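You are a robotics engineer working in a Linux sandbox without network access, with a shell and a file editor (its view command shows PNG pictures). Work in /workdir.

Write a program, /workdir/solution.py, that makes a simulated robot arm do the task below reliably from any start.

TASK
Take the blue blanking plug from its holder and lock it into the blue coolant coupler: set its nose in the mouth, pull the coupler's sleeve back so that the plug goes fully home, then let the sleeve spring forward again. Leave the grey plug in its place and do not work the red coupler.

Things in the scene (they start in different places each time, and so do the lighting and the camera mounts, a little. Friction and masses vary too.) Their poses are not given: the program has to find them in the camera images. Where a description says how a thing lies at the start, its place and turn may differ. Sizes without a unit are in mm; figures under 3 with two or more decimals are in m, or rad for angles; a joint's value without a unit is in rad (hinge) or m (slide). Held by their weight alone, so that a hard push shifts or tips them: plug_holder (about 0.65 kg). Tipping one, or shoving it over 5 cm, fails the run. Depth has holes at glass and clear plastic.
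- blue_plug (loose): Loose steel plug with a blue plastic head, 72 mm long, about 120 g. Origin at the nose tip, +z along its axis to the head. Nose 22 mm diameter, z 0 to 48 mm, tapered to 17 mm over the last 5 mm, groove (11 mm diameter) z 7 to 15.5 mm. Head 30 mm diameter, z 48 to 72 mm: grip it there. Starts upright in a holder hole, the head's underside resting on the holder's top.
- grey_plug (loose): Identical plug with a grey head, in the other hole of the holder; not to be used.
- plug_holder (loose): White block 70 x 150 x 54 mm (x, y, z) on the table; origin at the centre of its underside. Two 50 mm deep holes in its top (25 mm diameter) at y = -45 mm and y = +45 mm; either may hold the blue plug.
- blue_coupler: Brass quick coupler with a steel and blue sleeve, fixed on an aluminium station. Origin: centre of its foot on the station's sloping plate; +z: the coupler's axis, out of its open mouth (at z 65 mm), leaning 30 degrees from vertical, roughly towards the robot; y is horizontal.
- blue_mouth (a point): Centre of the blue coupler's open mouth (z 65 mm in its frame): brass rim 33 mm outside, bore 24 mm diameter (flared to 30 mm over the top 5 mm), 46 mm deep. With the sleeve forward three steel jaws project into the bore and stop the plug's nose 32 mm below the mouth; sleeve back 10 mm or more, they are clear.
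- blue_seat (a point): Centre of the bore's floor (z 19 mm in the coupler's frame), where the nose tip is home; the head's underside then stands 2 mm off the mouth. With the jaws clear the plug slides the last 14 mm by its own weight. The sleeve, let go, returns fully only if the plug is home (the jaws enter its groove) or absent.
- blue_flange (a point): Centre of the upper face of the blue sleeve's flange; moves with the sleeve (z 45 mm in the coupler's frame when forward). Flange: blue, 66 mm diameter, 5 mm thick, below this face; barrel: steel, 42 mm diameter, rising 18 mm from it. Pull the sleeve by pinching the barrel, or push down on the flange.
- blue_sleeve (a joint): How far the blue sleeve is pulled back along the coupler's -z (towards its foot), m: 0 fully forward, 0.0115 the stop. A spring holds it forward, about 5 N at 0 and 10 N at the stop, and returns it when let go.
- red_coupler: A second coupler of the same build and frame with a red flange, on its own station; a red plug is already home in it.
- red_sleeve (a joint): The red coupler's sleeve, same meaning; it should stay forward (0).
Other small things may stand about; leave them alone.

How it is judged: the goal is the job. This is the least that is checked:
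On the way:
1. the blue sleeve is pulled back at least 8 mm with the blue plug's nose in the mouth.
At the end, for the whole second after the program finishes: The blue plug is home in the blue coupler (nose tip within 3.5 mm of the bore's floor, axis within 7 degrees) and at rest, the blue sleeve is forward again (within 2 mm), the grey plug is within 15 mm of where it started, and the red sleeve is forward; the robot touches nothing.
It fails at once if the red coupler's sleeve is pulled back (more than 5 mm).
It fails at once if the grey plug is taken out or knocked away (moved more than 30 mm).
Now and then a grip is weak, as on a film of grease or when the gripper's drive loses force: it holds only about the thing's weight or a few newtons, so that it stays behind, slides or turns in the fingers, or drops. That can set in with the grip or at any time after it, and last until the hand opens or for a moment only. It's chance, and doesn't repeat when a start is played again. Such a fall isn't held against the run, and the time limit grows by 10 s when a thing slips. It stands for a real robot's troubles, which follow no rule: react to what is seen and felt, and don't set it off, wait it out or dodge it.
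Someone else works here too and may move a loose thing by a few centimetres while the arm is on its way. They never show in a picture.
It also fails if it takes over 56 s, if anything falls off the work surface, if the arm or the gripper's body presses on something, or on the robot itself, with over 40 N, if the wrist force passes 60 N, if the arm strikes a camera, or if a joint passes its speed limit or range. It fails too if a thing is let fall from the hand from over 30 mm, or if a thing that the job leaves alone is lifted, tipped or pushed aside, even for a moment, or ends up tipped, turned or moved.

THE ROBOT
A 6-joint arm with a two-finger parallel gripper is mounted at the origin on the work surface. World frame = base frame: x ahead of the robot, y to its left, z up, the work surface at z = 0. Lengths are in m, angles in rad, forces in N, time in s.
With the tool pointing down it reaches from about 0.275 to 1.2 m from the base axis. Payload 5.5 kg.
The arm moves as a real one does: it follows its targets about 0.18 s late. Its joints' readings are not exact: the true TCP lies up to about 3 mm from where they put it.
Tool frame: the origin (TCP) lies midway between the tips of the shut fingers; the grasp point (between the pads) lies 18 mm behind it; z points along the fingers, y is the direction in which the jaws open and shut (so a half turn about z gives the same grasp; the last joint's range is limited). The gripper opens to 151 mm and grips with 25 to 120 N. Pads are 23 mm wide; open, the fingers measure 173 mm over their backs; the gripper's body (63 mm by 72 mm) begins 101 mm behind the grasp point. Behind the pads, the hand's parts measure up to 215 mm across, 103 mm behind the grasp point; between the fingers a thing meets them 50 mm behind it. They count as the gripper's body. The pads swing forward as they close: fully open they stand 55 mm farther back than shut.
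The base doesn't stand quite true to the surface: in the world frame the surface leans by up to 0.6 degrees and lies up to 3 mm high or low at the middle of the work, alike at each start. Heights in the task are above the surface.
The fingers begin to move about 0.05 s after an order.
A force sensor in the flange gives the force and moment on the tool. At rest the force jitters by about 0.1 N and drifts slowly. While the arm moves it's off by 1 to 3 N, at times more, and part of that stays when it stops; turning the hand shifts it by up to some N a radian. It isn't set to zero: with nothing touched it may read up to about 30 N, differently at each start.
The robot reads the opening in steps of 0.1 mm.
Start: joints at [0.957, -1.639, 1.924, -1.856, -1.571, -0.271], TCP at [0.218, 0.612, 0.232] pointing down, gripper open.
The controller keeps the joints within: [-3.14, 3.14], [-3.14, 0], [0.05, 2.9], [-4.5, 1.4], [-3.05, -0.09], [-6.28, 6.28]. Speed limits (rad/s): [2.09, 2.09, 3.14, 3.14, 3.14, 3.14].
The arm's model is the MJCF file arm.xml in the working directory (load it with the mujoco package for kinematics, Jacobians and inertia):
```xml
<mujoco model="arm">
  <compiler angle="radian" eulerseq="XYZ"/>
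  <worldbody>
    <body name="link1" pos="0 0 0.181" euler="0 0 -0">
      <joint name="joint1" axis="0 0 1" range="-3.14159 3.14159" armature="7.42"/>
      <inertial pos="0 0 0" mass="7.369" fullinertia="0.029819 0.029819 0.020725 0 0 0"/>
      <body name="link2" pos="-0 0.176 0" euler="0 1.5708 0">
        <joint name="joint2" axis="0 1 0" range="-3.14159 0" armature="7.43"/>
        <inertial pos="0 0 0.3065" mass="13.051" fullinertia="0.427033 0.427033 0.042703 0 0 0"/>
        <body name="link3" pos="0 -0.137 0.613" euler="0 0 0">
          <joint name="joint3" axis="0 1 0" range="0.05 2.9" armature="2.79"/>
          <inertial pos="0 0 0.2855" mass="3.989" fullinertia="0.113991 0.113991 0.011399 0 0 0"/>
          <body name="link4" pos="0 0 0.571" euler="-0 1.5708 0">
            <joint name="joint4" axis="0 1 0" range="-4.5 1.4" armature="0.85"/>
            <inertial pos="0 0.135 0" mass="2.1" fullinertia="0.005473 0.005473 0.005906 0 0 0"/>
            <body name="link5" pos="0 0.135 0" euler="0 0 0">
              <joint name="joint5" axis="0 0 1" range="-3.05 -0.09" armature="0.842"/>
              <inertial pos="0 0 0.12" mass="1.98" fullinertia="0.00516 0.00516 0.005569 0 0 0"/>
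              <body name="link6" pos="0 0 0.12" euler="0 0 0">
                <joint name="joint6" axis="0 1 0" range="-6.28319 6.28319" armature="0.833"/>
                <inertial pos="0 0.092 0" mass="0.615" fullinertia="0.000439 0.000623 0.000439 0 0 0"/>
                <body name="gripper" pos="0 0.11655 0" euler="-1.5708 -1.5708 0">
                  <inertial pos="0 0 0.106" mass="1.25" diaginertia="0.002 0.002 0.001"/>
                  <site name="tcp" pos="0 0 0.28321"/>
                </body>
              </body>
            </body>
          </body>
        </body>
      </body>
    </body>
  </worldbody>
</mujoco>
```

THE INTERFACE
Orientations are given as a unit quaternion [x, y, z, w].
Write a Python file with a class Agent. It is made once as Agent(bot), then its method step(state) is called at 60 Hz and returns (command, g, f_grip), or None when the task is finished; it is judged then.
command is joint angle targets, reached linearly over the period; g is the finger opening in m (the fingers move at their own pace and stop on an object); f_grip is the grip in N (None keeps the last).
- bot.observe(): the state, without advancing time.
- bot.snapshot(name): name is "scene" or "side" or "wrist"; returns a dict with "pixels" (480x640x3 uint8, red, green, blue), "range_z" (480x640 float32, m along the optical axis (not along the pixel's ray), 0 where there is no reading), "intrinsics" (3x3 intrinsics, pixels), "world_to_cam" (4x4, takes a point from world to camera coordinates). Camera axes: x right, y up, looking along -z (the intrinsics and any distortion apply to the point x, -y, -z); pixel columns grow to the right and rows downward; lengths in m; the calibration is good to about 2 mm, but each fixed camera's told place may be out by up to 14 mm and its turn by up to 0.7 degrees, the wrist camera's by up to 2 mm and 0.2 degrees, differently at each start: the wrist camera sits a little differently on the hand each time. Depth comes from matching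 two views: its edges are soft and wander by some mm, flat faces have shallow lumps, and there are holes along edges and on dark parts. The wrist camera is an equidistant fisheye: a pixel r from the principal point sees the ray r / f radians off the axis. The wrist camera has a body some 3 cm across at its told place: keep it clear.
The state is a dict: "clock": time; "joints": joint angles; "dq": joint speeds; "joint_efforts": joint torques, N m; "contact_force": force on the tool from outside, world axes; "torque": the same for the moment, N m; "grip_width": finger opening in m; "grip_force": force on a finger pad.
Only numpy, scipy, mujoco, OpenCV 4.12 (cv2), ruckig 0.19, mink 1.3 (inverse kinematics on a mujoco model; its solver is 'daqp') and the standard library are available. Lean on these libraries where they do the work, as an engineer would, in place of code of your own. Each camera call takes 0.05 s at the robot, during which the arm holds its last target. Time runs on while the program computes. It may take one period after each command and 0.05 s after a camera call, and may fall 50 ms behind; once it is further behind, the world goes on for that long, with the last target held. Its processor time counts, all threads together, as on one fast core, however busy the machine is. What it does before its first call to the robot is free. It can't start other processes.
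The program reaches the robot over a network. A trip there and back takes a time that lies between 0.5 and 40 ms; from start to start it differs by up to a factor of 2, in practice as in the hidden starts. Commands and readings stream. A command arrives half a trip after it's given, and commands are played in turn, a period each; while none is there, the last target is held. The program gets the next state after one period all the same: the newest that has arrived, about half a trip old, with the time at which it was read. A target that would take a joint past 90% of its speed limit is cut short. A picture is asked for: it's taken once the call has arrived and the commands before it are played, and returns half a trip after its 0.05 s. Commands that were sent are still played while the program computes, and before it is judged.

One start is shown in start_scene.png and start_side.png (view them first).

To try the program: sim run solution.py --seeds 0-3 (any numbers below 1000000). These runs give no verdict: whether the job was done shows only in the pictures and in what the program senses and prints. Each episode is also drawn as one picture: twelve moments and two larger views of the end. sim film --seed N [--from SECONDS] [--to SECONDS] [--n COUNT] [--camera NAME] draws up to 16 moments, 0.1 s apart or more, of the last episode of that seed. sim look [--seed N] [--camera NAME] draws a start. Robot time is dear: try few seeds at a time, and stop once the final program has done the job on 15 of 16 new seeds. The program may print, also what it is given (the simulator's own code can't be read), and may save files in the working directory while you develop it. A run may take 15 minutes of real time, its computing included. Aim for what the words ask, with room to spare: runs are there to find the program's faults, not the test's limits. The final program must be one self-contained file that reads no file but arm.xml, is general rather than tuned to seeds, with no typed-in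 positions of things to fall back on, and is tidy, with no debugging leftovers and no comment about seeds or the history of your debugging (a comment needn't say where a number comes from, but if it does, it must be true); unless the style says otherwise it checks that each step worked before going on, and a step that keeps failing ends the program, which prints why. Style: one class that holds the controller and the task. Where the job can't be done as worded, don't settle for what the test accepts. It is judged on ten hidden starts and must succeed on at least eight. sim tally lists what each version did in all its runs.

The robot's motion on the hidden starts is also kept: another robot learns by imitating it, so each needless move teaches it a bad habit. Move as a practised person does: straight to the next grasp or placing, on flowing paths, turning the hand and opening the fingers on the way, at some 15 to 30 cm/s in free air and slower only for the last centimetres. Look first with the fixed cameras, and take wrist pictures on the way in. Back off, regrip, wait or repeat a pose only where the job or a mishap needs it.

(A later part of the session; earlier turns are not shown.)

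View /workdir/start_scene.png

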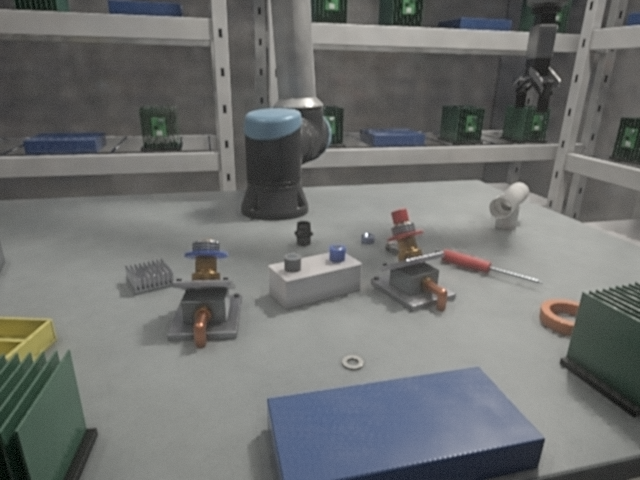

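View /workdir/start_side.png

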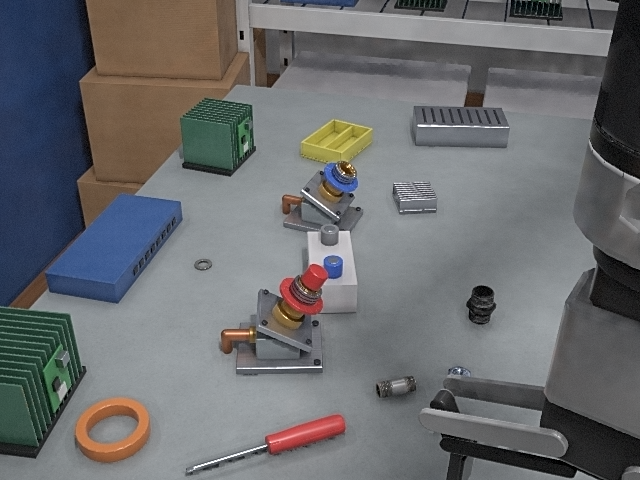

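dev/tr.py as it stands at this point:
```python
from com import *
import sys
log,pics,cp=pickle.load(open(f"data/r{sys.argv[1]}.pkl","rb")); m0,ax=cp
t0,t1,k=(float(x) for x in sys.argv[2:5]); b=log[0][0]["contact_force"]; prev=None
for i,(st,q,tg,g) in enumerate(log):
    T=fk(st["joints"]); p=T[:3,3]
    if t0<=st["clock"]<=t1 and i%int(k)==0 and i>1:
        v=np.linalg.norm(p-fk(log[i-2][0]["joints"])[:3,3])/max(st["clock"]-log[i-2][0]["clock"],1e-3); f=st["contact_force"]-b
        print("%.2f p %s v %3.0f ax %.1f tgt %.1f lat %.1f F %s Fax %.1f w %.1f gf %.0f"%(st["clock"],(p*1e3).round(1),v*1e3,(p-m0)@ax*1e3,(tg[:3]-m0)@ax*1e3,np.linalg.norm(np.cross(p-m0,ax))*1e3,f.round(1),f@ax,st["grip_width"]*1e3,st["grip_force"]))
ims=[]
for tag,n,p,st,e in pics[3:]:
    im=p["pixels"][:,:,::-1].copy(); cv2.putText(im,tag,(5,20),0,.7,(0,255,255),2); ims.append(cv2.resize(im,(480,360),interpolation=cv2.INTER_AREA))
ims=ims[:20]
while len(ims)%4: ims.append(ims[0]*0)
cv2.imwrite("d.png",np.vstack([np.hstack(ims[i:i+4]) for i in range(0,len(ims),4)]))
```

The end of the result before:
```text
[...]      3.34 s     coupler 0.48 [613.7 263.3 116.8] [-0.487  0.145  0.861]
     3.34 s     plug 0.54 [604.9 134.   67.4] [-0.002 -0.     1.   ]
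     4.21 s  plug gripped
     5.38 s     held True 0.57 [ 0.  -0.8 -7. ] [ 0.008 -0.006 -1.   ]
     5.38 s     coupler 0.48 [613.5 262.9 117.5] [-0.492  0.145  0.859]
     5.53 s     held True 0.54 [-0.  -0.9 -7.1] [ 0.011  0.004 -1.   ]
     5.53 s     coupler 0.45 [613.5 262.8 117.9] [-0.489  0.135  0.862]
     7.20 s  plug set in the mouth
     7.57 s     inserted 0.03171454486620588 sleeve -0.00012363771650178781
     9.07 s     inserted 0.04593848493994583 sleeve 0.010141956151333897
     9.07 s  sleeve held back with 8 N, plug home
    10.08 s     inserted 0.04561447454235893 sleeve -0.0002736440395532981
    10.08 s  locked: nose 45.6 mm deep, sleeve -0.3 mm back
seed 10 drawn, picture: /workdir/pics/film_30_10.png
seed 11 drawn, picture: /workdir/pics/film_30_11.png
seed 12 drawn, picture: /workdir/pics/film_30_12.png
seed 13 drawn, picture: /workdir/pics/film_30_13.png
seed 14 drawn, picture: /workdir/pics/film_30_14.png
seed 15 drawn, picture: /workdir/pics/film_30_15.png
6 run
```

```bash
cd /workdir/dev; python tr.py 13 4.0 6.6 2; echo; python tr.py 15 2 10 5 | cut -c1-75
```

View /workdir/dev/d.png

```text
4.01 p [569.6 -58.2  73.7] v  79 ax 20.6 tgt 9.0 lat 119.3 F [4.3 0.2 0.2] Fax -1.9 w 52.0 gf 0
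4.04 p [569.6 -58.1  71.1] v  76 ax 18.5 tgt 8.1 lat 120.6 F [ 4.1  0.4 -0. ] Fax -2.0 w 52.0 gf 0
4.08 p [569.5 -58.   68.8] v  72 ax 16.4 tgt 7.6 lat 121.9 F [ 4.3  0.1 -0.7] Fax -2.7 w 52.0 gf 0
4.11 p [569.5 -57.9  66.6] v  66 ax 14.6 tgt 7.4 lat 123.1 F [ 4.4  0.1 -0.4] Fax -2.5 w 52.0 gf 0
4.14 p [569.4 -57.8  64.6] v  58 ax 13.0 tgt 7.4 lat 124.1 F [ 4.8  0.1 -0.8] Fax -3.1 w 52.0 gf 0
4.17 p [569.4 -57.8  63. ] v  49 ax 11.6 tgt 7.4 lat 124.9 F [ 4.6  0.5 -0.8] Fax -3.0 w 52.0 gf 0
4.21 p [569.4 -57.7  61.7] v  39 ax 10.5 tgt 7.4 lat 125.6 F [ 4.3  0.4 -0.1] Fax -2.2 w 52.0 gf 0
4.24 p [569.3 -57.7  60.7] v  30 ax 9.6 tgt 7.4 lat 126.1 F [4.7 0.5 0.9] Fax -1.5 w 52.0 gf 0
4.28 p [569.3 -57.7  60. ] v  22 ax 9.0 tgt 7.4 lat 126.5 F [4.6 0.2 0.4] Fax -1.9 w 48.2 gf 0
4.31 p [569.4 -57.7  59.5] v  16 ax 8.5 tgt 7.4 lat 126.7 F [ 5.2 -0.2  0.3] Fax -2.4 w 43.0 gf 0
4.34 p [569.4 -57.7  59.1] v  11 ax 8.2 tgt 7.4 lat 126.9 F [ 4.9 -0.   0.2] Fax -2.2 w 37.7 gf 0
4.38 p [569.4 -57.7  58.8] v   8 ax 7.9 tgt 7.4 lat 127.0 F [4.9 0.2 1. ] Fax -1.5 w 32.3 gf 0
4.41 p [569.7 -57.8  58.8] v   7 ax 7.8 tgt 7.4 lat 126.8 F [ 1.   1.1 18.6] Fax 15.7 w 28.0 gf 30
4.44 p [570.  -57.9  59. ] v  12 ax 7.8 tgt 7.5 lat 126.4 F [ 3.5  0.8 10.3] Fax 7.2 w 27.9 gf 29
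4.47 p [570.  -57.9  59. ] v   1 ax 7.8 tgt 8.1 lat 126.4 F [ 2.9  0.7 11.8] Fax 8.8 w 27.9 gf 29
4.51 p [570.  -57.9  59. ] v   1 ax 7.7 tgt 9.5 lat 126.3 F [ 2.7  1.1 12. ] Fax 9.1 w 27.9 gf 29
4.54 p [570.1 -57.9  59. ] v   1 ax 7.8 tgt 11.7 lat 126.3 F [ 3.2  0.8 10.3] Fax 7.4 w 27.9 gf 29
4.58 p [570.  -57.9  59.1] v   4 ax 7.9 tgt 15.0 lat 126.3 F [ 6.2 -0.   4. ] Fax 0.4 w 27.9 gf 30
4.61 p [569.7 -57.8  59.3] v  11 ax 8.2 tgt 19.1 lat 126.5 F [ 4.9  0.2 -1.5] Fax -3.7 w 27.8 gf 30
4.64 p [569.4 -57.7  60. ] v  21 ax 8.9 tgt 24.2 lat 126.5 F [ 5.5  0.5 -2.8] Fax -5.1 w 27.8 gf 30
4.67 p [569.3 -57.6  61.3] v  41 ax 10.2 tgt 29.9 lat 125.9 F [ 5.2  0.5 -2.1] Fax -4.4 w 29.3 gf 9
4.71 p [569.2 -57.6  63.5] v  66 ax 12.1 tgt 35.9 lat 124.9 F [ 5.4 -0.  -2.1] Fax -4.5 w 29.7 gf 3
4.74 p [569.2 -57.6  66.6] v  91 ax 14.8 tgt 41.9 lat 123.4 F [ 4.6  0.3 -2.3] Fax -4.2 w 29.7 gf 3
4.78 p [569.2 -57.6  70.4] v 116 ax 18.1 tgt 48.0 lat 121.4 F [ 5.   0.1 -1.8] Fax -4.0 w 29.6 gf 2
4.81 p [569.2 -57.6  75. ] v 139 ax 22.1 tgt 54.0 lat 119.1 F [ 4.8  0.1 -0.9] Fax -3.2 w 29.6 gf 1
4.84 p [569.3 -57.7  80.3] v 157 ax 26.6 tgt 60.1 lat 116.4 F [ 4.1  0.6 -1.1] Fax -2.9 w 23.4 gf 0
4.88 p [569.4 -57.7  86. ] v 172 ax 31.5 tgt 63.1 lat 113.5 F [ 4.2  0.4 -0.6] Fax -2.6 w 14.7 gf 0
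4.91 p [569.5 -57.7  92.1] v 183 ax 36.7 tgt 63.3 lat 110.4 F [ 5.2  0.1 -1.1] Fax -3.5 w 6.1 gf 0
4.94 p [569.6 -57.8  98.4] v 189 ax 42.1 tgt 63.9 lat 107.1 F [ 4.  -0.1  0.1] Fax -1.9 w 0.7 gf 0
4.97 p [569.9 -57.9 104.4] v 178 ax 47.1 tgt 65.2 lat 104.0 F [4.4 0.3 1.9] Fax -0.5 w 4.5 gf 0
5.01 p [570.1 -58.  109.3] v 150 ax 51.3 tgt 67.5 lat 101.3 F [ 4.4 -0.3  1.8] Fax -0.6 w 9.7 gf 0
5.04 p [570.1 -58.  113.3] v 119 ax 54.8 tgt 70.7 lat 99.3 F [ 3.9 -0.2  1.3] Fax -0.8 w 15.0 gf 0
5.08 p [570.  -57.9 116.6] v  97 ax 57.6 tgt 74.7 lat 97.8 F [ 5.1 -0.3  0.8] Fax -1.8 w 20.3 gf 0
5.11 p [569.9 -57.9 119.5] v  87 ax 60.2 tgt 79.2 lat 96.5 F [ 4.5 -0.1 -0.1] Fax -2.3 w 25.6 gf 0
5.14 p [569.7 -57.8 122.3] v  87 ax 62.8 tgt 83.8 lat 95.2 F [ 5.1  0.5 -0.4] Fax -2.8 w 31.0 gf 0
5.17 p [569.6 -57.8 125.5] v  95 ax 65.6 tgt 88.3 lat 93.7 F [ 5.5  0.7 -0.2] Fax -2.9 w 36.3 gf 0
5.21 p [569.5 -57.7 129.1] v 107 ax 68.7 tgt 92.5 lat 92.1 F [ 4.4  1.  -0.5] Fax -2.5 w 41.6 gf 0
5.24 p [569.5 -57.7 133.1] v 119 ax 72.2 tgt 95.9 lat 90.1 F [ 4.1  0.7 -0.7] Fax -2.5 w 47.0 gf 0
5.28 p [569.5 -57.7 137.4] v 130 ax 75.9 tgt 98.4 lat 88.0 F [4.8 1.4 0. ] Fax -2.3 w 51.3 gf 0
5.31 p [569.5 -57.7 141.9] v 135 ax 79.8 tgt 99.9 lat 85.7 F [5.  0.6 0. ] Fax -2.4 w 51.9 gf 0
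5.34 p [569.6 -57.8 146.3] v 133 ax 83.6 tgt 100.7 lat 83.4 F [4.9 0.3 0.7] Fax -1.8 w 52.0 gf 0
5.38 p [569.7 -57.8 150.5] v 126 ax 87.2 tgt 100.9 lat 81.3 F [ 5.  -0.   0.9] Fax -1.7 w 52.0 gf 0
5.41 p [569.8 -57.8 154.3] v 112 ax 90.4 tgt 101.0 lat 79.4 F [ 4.3 -0.1  0.4] Fax -1.8 w 52.0 gf 0
5.51 p [569.8 -57.9 161.7] v  74 ax 96.8 tgt 101.0 lat 75.6 F [4.8 0.6 0.8] Fax -1.6 w 52.0 gf 0
5.54 p [569.8 -57.8 163. ] v  40 ax 98.0 tgt 101.0 lat 75.0 F [4.8 0.4 0.9] Fax -1.6 w 52.0 gf 0
5.58 p [569.7 -57.8 164. ] v  29 ax 98.9 tgt 100.9 lat 74.6 F [5.2 0.1 0.7] Fax -2.0 w 52.0 gf 0
5.74 p [569.5 -57.7 165.9] v  11 ax 100.6 tgt 100.8 lat 73.9 F [5.  0.1 0.2] Fax -2.3 w 52.0 gf 0
5.78 p [569.5 -57.7 166. ] v   4 ax 100.7 tgt 100.2 lat 73.8 F [5.2 0.5 0.1] Fax -2.5 w 52.0 gf 0
5.81 p [569.5 -57.7 166.1] v   2 ax 100.8 tgt 98.9 lat 73.8 F [4.9 0.6 0.3] Fax -2.1 w 52.0 gf 0
5.84 p [569.5 -57.7 166.1] v   0 ax 100.8 tgt 96.7 lat 73.8 F [5.1 0.4 0.6] Fax -2.0 w 52.0 gf 0
5.88 p [569.5 -57.7 165.9] v   4 ax 100.6 tgt 93.5 lat 73.9 F [5.  0.6 0.7] Fax -1.8 w 52.0 gf 0
5.91 p [569.5 -57.8 165.5] v  13 ax 100.3 tgt 89.4 lat 74.0 F [4.1 0.8 1.1] Fax -1.0 w 52.0 gf 0
5.94 p [569.6 -57.8 164.7] v  26 ax 99.5 tgt 84.6 lat 74.4 F [4.4 0.8 1.3] Fax -0.9 w 52.0 gf 0
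5.97 p [569.6 -57.9 163.2] v  44 ax 98.2 tgt 79.1 lat 75.1 F [4.4 0.9 2.3] Fax -0.1 w 52.0 gf 0
6.01 p [569.6 -57.9 161. ] v  67 ax 96.3 tgt 73.5 lat 76.2 F [5.  0.7 2. ] Fax -0.6 w 52.0 gf 0
6.04 p [569.5 -57.9 157.9] v  91 ax 93.7 tgt 67.8 lat 77.7 F [5.6 0.2 1.9] Fax -1.1 w 52.0 gf 0
6.08 p [569.4 -57.9 154. ] v 119 ax 90.4 tgt 62.5 lat 79.8 F [4.4 0.7 1.7] Fax -0.7 w 52.0 gf 0
6.11 p [569.3 -57.9 149.4] v 138 ax 86.4 tgt 57.8 lat 82.2 F [5.2 0.9 1.2] Fax -1.5 w 52.0 gf 0
6.14 p [569.1 -58.  144.3] v 153 ax 82.1 tgt 53.8 lat 84.8 F [5.1 0.4 1. ] Fax -1.6 w 52.0 gf 0
6.17 p [568.9 -58.  138.8] v 165 ax 77.5 tgt 50.4 lat 87.7 F [5.1 1.2 1. ] Fax -1.6 w 52.0 gf 0
6.21 p [568.6 -57.9 133.2] v 169 ax 72.7 tgt 47.5 lat 90.7 F [5.4 0.6 1.7] Fax -1.2 w 52.0 gf 0
6.24 p [568.3 -57.9 127.7] v 166 ax 68.1 tgt 45.2 lat 93.7 F [ 4.5 -0.1  0.3] Fax -2.0 w 52.0 gf 0
6.28 p [568.  -57.9 122.4] v 158 ax 63.7 tgt 43.2 lat 96.6 F [5.3 0.8 0.5] Fax -2.2 w 52.0 gf 0
6.31 p [567.7 -57.9 117.6] v 146 ax 59.6 tgt 41.2 lat 99.2 F [ 5.   0.5 -0.3] Fax -2.7 w 52.0 gf 0
6.34 p [567.5 -57.8 113.2] v 131 ax 56.0 tgt 39.0 lat 101.6 F [ 5.   0.3 -0.7] Fax -3.1 w 52.0 gf 0
6.38 p [567.3 -57.8 109.3] v 117 ax 52.7 tgt 36.7 lat 103.6 F [ 4.9 -0.3  0.1] Fax -2.3 w 52.0 gf 0
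6.47 p [567.1 -57.8 100.7] v  94 ax 45.3 tgt 34.4 lat 108.1 F [ 5.  -0.1 -0.8] Fax -3.2 w 52.0 gf 0
6.50 p [567.  -57.8  98.3] v  73 ax 43.3 tgt 32.1 lat 109.4 F [ 5.1  0.1 -0.8] Fax -3.2 w 52.0 gf 0
6.53 p [567.  -57.8  96.2] v  62 ax 41.5 tgt 29.7 lat 110.4 F [ 5.7 -0.4  0.1] Fax -2.8 w 52.0 gf 0
6.57 p [567.  -57.8  94.2] v  60 ax 39.8 tgt 27.4 lat 111.4 F [5.6 0.2 0.4] Fax -2.4 w 52.0 gf 0
6.60 p [567.1 -57.8  92.1] v  63 ax 37.9 tgt 25.1 lat 112.4 F [ 4.5  0.2 -0. ] Fax -2.2 w 52.0 gf 0

2.02 p [477.3 287.6 180.9] v 279 ax 123.5 tgt 95.9 lat 88.8 F [-1.4 -0.7  1
2.10 p [491.7 269.5 178.1] v 280 ax 111.7 tgt 84.1 lat 77.6 F [-1.9  0.5  0
2.18 p [506.1 251.4 175.2] v 280 ax 99.9 tgt 72.3 lat 70.6 F [-0.9  1.2 -0.
2.27 p [520.5 233.3 172.4] v 279 ax 88.1 tgt 60.4 lat 68.8 F [-0.5 -1.  -0.
2.41 p [544.7 202.8 167.7] v 275 ax 68.3 tgt 48.6 lat 78.5 F [ 0.4 -1.   0.
2.49 p [555.3 188.9 165.4] v 198 ax 59.4 tgt 37.2 lat 87.1 F [-1.3  0.8  0.
2.58 p [566.3 175.  163.3] v 223 ax 50.4 tgt 28.7 lat 97.3 F [-0.9  0.5  0.
2.66 p [577.9 160.5 161. ] v 220 ax 40.9 tgt 24.8 lat 109.2 F [-0.1 -0.7  0
2.81 p [591.8 142.5 158.2] v 101 ax 29.4 tgt 22.8 lat 125.4 F [-0.  -0.1 -0
2.89 p [595.2 138.1 157.1] v  56 ax 26.2 tgt 16.1 lat 129.4 F [-0.3 -0.2  0
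2.98 p [597.3 135.9 154.5] v  52 ax 22.7 tgt 3.9 lat 131.1 F [-0.3 -0.1  1.
3.06 p [599.1 134.9 147.9] v  99 ax 16.0 tgt -9.8 lat 131.3 F [-0.3 -0.1  1
3.14 p [600.8 134.2 137.3] v 140 ax 5.8 tgt -20.7 lat 130.6 F [-0.  -0.1  0
3.23 p [602.3 133.8 125. ] v 148 ax -5.6 tgt -27.7 lat 129.6 F [-0.2  0.6 -
3.31 p [603.5 133.5 113.9] v 127 ax -15.8 tgt -33.0 lat 128.9 F [-0.1 -0.1 
3.46 p [604.4 133.2  99.9] v  72 ax -28.4 tgt -38.8 lat 128.1 F [-0.7  0.2 
3.54 p [604.7 133.3  95. ] v  58 ax -32.8 tgt -44.7 lat 127.7 F [-0.9 -0.2 
3.62 p [604.9 133.5  89.5] v  70 ax -37.6 tgt -50.5 lat 127.2 F [-0.7  0.3 
3.71 p [605.  133.7  83.3] v  76 ax -43.0 tgt -56.2 lat 126.8 F [-1.9  0.5 
3.79 p [605.  133.9  76.8] v  78 ax -48.6 tgt -60.8 lat 126.6 F [-0.6  0.2 
3.88 p [604.9 133.9  70.5] v  73 ax -54.0 tgt -63.1 lat 126.6 F [-0.3  0.3 
3.96 p [604.8 134.   65.4] v  56 ax -58.4 tgt -63.6 lat 126.6 F [-1.1  0.2 
4.04 p [604.8 134.   62.2] v  32 ax -61.2 tgt -63.6 lat 126.7 F [-0.5  0.1 
4.12 p [604.8 134.   60.6] v  15 ax -62.6 tgt -63.6 lat 126.7 F [-0.4  0.  
4.21 p [604.9 134.   59.9] v   5 ax -63.2 tgt -63.6 lat 126.7 F [-5.9  0.6 
4.29 p [605.4 133.9  60.2] v   2 ax -63.2 tgt -62.3 lat 126.6 F [-3.2  0.6 
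4.38 p [605.3 134.   60.3] v   5 ax -63.0 tgt -56.0 lat 126.6 F [-0.1  0.3 
4.46 p [604.6 134.   62.1] v  35 ax -61.2 tgt -44.0 lat 126.7 F [-0.5  0.1 
4.54 p [604.6 134.   68.6] v  97 ax -55.5 tgt -29.1 lat 126.6 F [-0.1 -0.2 
4.62 p [604.6 134.   80.1] v 153 ax -45.6 tgt -13.9 lat 126.6 F [ 0.3 -0.2 
4.71 p [604.9 134.   94.8] v 186 ax -33.0 tgt 1.2 lat 127.0 F [ 0.3  0.9 -1
4.79 p [605.1 134.  111.2] v 200 ax -18.9 tgt 16.4 lat 127.9 F [ 0.2  0.3 -
4.88 p [605.2 134.  128.3] v 206 ax -4.2 tgt 32.1 lat 129.5 F [ 1.3 -0.4 -0
4.96 p [605.2 134.5 145.6] v 209 ax 10.9 tgt 47.4 lat 131.1 F [ 1.2 -1.3 -0
5.04 p [604.7 137.5 162.6] v 206 ax 26.3 tgt 59.0 lat 130.8 F [ 1.9 -2.2  0
5.12 p [603.2 144.9 177.3] v 196 ax 40.7 tgt 65.6 lat 126.0 F [ 1.3 -1.7  1
5.21 p [600.3 156.9 187.1] v 191 ax 52.2 tgt 70.0 lat 116.0 F [ 0.7 -0.9  0
5.29 p [596.6 171.7 192.2] v 195 ax 60.4 tgt 74.3 lat 102.3 F [-0.1 -0.7  0
5.38 p [592.5 187.8 194.2] v 203 ax 66.2 tgt 78.5 lat 86.7 F [ 0.1 -0.8  0.
5.52 p [585.7 212.7 195.1] v 150 ax 73.6 tgt 83.5 lat 61.9 F [-0.8 -0.1 -1.
5.67 p [580.4 233.6 196. ] v 124 ax 79.7 tgt 88.2 lat 41.2 F [-1.   0.5 -2.
5.75 p [578.1 243.8 196.8] v 133 ax 82.9 tgt 88.7 lat 31.2 F [-0.6 -0.9  0.
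5.83 p [575.9 255.1 196.8] v 137 ax 85.4 tgt 84.5 lat 20.0 F [-1.5  0.5  0.
5.92 p [574.3 264.3 194.9] v 102 ax 85.7 tgt 77.3 lat 10.5 F [-2.2  0.7 -0.
6.00 p [574.7 269.5 191.2] v  70 ax 83.0 tgt 69.9 lat 4.7 F [-2.4  1.9 -0.7
6.08 p [576.8 271.4 186.2] v  72 ax 78.0 tgt 63.4 lat 2.1 F [-1.3  0.7 -0. 
6.17 p [579.6 271.6 180.6] v  76 ax 71.8 tgt 59.0 lat 1.2 F [-0.7  0.2 -0.1
6.25 p [582.3 271.3 175.4] v  67 ax 65.9 tgt 55.8 lat 0.8 F [ 0.2  0.3 -0.4
6.33 p [584.6 270.8 171.2] v  53 ax 61.2 tgt 52.7 lat 0.7 F [-0.4  0.4 -0.8
6.42 p [586.5 270.3 167.9] v  44 ax 57.3 tgt 49.3 lat 0.7 F [-0.6  0.3 -0.4
6.50 p [588.2 269.9 164.9] v  40 ax 53.9 tgt 46.0 lat 0.7 F [-0.6  0.6 -0.7
6.58 p [589.8 269.4 162. ] v  41 ax 50.5 tgt 42.7 lat 0.7 F [-0.7 -0.1 -0.3
6.67 p [591.5 269.  159.1] v  40 ax 47.1 tgt 39.3 lat 0.7 F [-0.7  0.1 -0.5
6.75 p [593.1 268.5 156.2] v  40 ax 43.7 tgt 36.0 lat 0.7 F [-0.4  0.4 -0.1
6.83 p [594.7 268.1 153.3] v  40 ax 40.4 tgt 32.7 lat 0.7 F [-0.9  0.7 -0.7
6.92 p [596.3 267.7 150.4] v  40 ax 37.1 tgt 29.3 lat 0.7 F [-0.7  0.1  0.3
7.00 p [597.9 267.2 147.5] v  40 ax 33.7 tgt 26.4 lat 0.7 F [-0.7 -0.   0.3
7.08 p [599.4 266.8 144.7] v  38 ax 30.5 tgt 24.5 lat 0.7 F [-0.   0.2 -0.1
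7.17 p [600.8 266.4 142.2] v  31 ax 27.7 tgt 24.0 lat 0.7 F [-0.  -0.9 -0.8
7.25 p [601.7 266.1 140.5] v  20 ax 25.7 tgt 23.7 lat 0.6 F [-0.1 -0.4 -0.3
7.33 p [602.3 266.  139.7] v  10 ax 24.6 tgt 21.6 lat 0.8 F [-0.8  0.2  0.5
7.42 p [602.9 265.9 138.8] v  15 ax 23.6 tgt 16.3 lat 0.9 F [-0.9  0.1  0.9
7.50 p [604.1 265.6 136.8] v  36 ax 21.2 tgt 8.7 lat 1.0 F [-1.1  0.3  1.2]
7.65 p [608.5 264.4 128.6] v  68 ax 11.9 tgt 0.5 lat 0.8 F [-0.7 -0.1  0.6]
7.73 p [610.7 263.7 124.2] v  57 ax 6.9 tgt -7.5 lat 0.5 F [-1.4  0.1  0.3]
7.82 p [613.4 263.  119.3] v  72 ax 1.3 tgt -14.1 lat 0.5 F [-0.5  0.2  1.2
7.90 p [616.4 262.2 113.6] v  79 ax -5.2 tgt -18.3 lat 0.4 F [-0.4 -0.3  0.
7.98 p [619.1 261.3 108.3] v  68 ax -11.2 tgt -20.4 lat 0.2 F [-0.8  0.4 -0
8.07 p [621.1 260.7 104.4] v  46 ax -15.6 tgt -22.2 lat 0.1 F [-0.5  0.4  0
8.15 p [622.6 260.3 101.7] v  34 ax -18.8 tgt -24.0 lat 0.0 F [-0.8  0.1  1
8.23 p [623.7 260.   99.6] v  27 ax -21.2 tgt -25.8 lat 0.0 F [-0.3  0.2  0
8.32 p [624.7 259.8  97.8] v  24 ax -23.2 tgt -27.7 lat 0.0 F [-0.5  0.3  0
8.40 p [625.6 259.5  96.2] v  23 ax -25.1 tgt -29.5 lat 0.0 F [-0.7 -0.3  0
8.48 p [626.6 259.3  94.6] v  21 ax -26.9 tgt -31.4 lat 0.1 F [-4.1 -0.3  4
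8.57 p [627.5 259.   93.1] v  22 ax -28.7 tgt -33.6 lat 0.1 F [-5.3 -0.2  4
8.65 p [628.4 258.8  91.4] v  24 ax -30.7 tgt -35.5 lat 0.1 F [-6.   0.3  5
8.73 p [629.4 258.5  89.6] v  25 ax -32.7 tgt -36.5 lat 0.1 F [-5.2  0.5  5
8.82 p [630.2 258.3  88.2] v  19 ax -34.4 tgt -36.6 lat 0.1 F [-6.7  0.2  6
8.90 p [630.7 258.1  87.2] v  11 ax -35.5 tgt -36.6 lat 0.1 F [-6.9  0.5  7
8.98 p [631.  258.   86.8] v   5 ax -36.0 tgt -36.6 lat 0.1 F [-7.  -0.   7
9.07 p [631.1 258.   86.6] v   2 ax -36.2 tgt -36.6 lat 0.1 F [-7.1 -0.5  7
9.22 p [631.2 258.   86.5] v   0 ax -36.4 tgt -35.6 lat 0.1 F [-7.2 -0.4  7
9.30 p [631.  258.1  86.6] v   5 ax -36.2 tgt -31.1 lat 0.1 F [-6.2 -0.4  6
9.38 p [630.3 258.2  87.9] v  25 ax -34.7 tgt -22.6 lat 0.0 F [-5.8  0.6  5
9.47 p [628.3 258.8  91.4] v  60 ax -30.6 tgt -11.9 lat 0.0 F [-4.1  0.5  3
9.55 p [624.9 259.7  97.5] v  94 ax -23.6 tgt -1.1 lat 0.0 F [-0.  -0.2 -1.
9.63 p [620.5 260.9 105.3] v 114 ax -14.5 tgt 9.8 lat 0.0 F [-1.3 -0.1 -0.4
9.72 p [615.7 262.3 114.1] v 123 ax -4.4 tgt 20.6 lat 0.1 F [-0.5 -0.8  0.3
9.80 p [610.7 263.7 123.3] v 128 ax 6.1 tgt 31.4 lat 0.1 F [ 0.4 -0.3  0.1]
9.88 p [605.5 265.2 132.6] v 129 ax 16.8 tgt 42.1 lat 0.2 F [ 0.2 -0.1  0.3
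9.97 p [600.4 266.6 141.9] v 128 ax 27.6 tgt 50.5 lat 0.2 F [-0.   0.2  0.9
```

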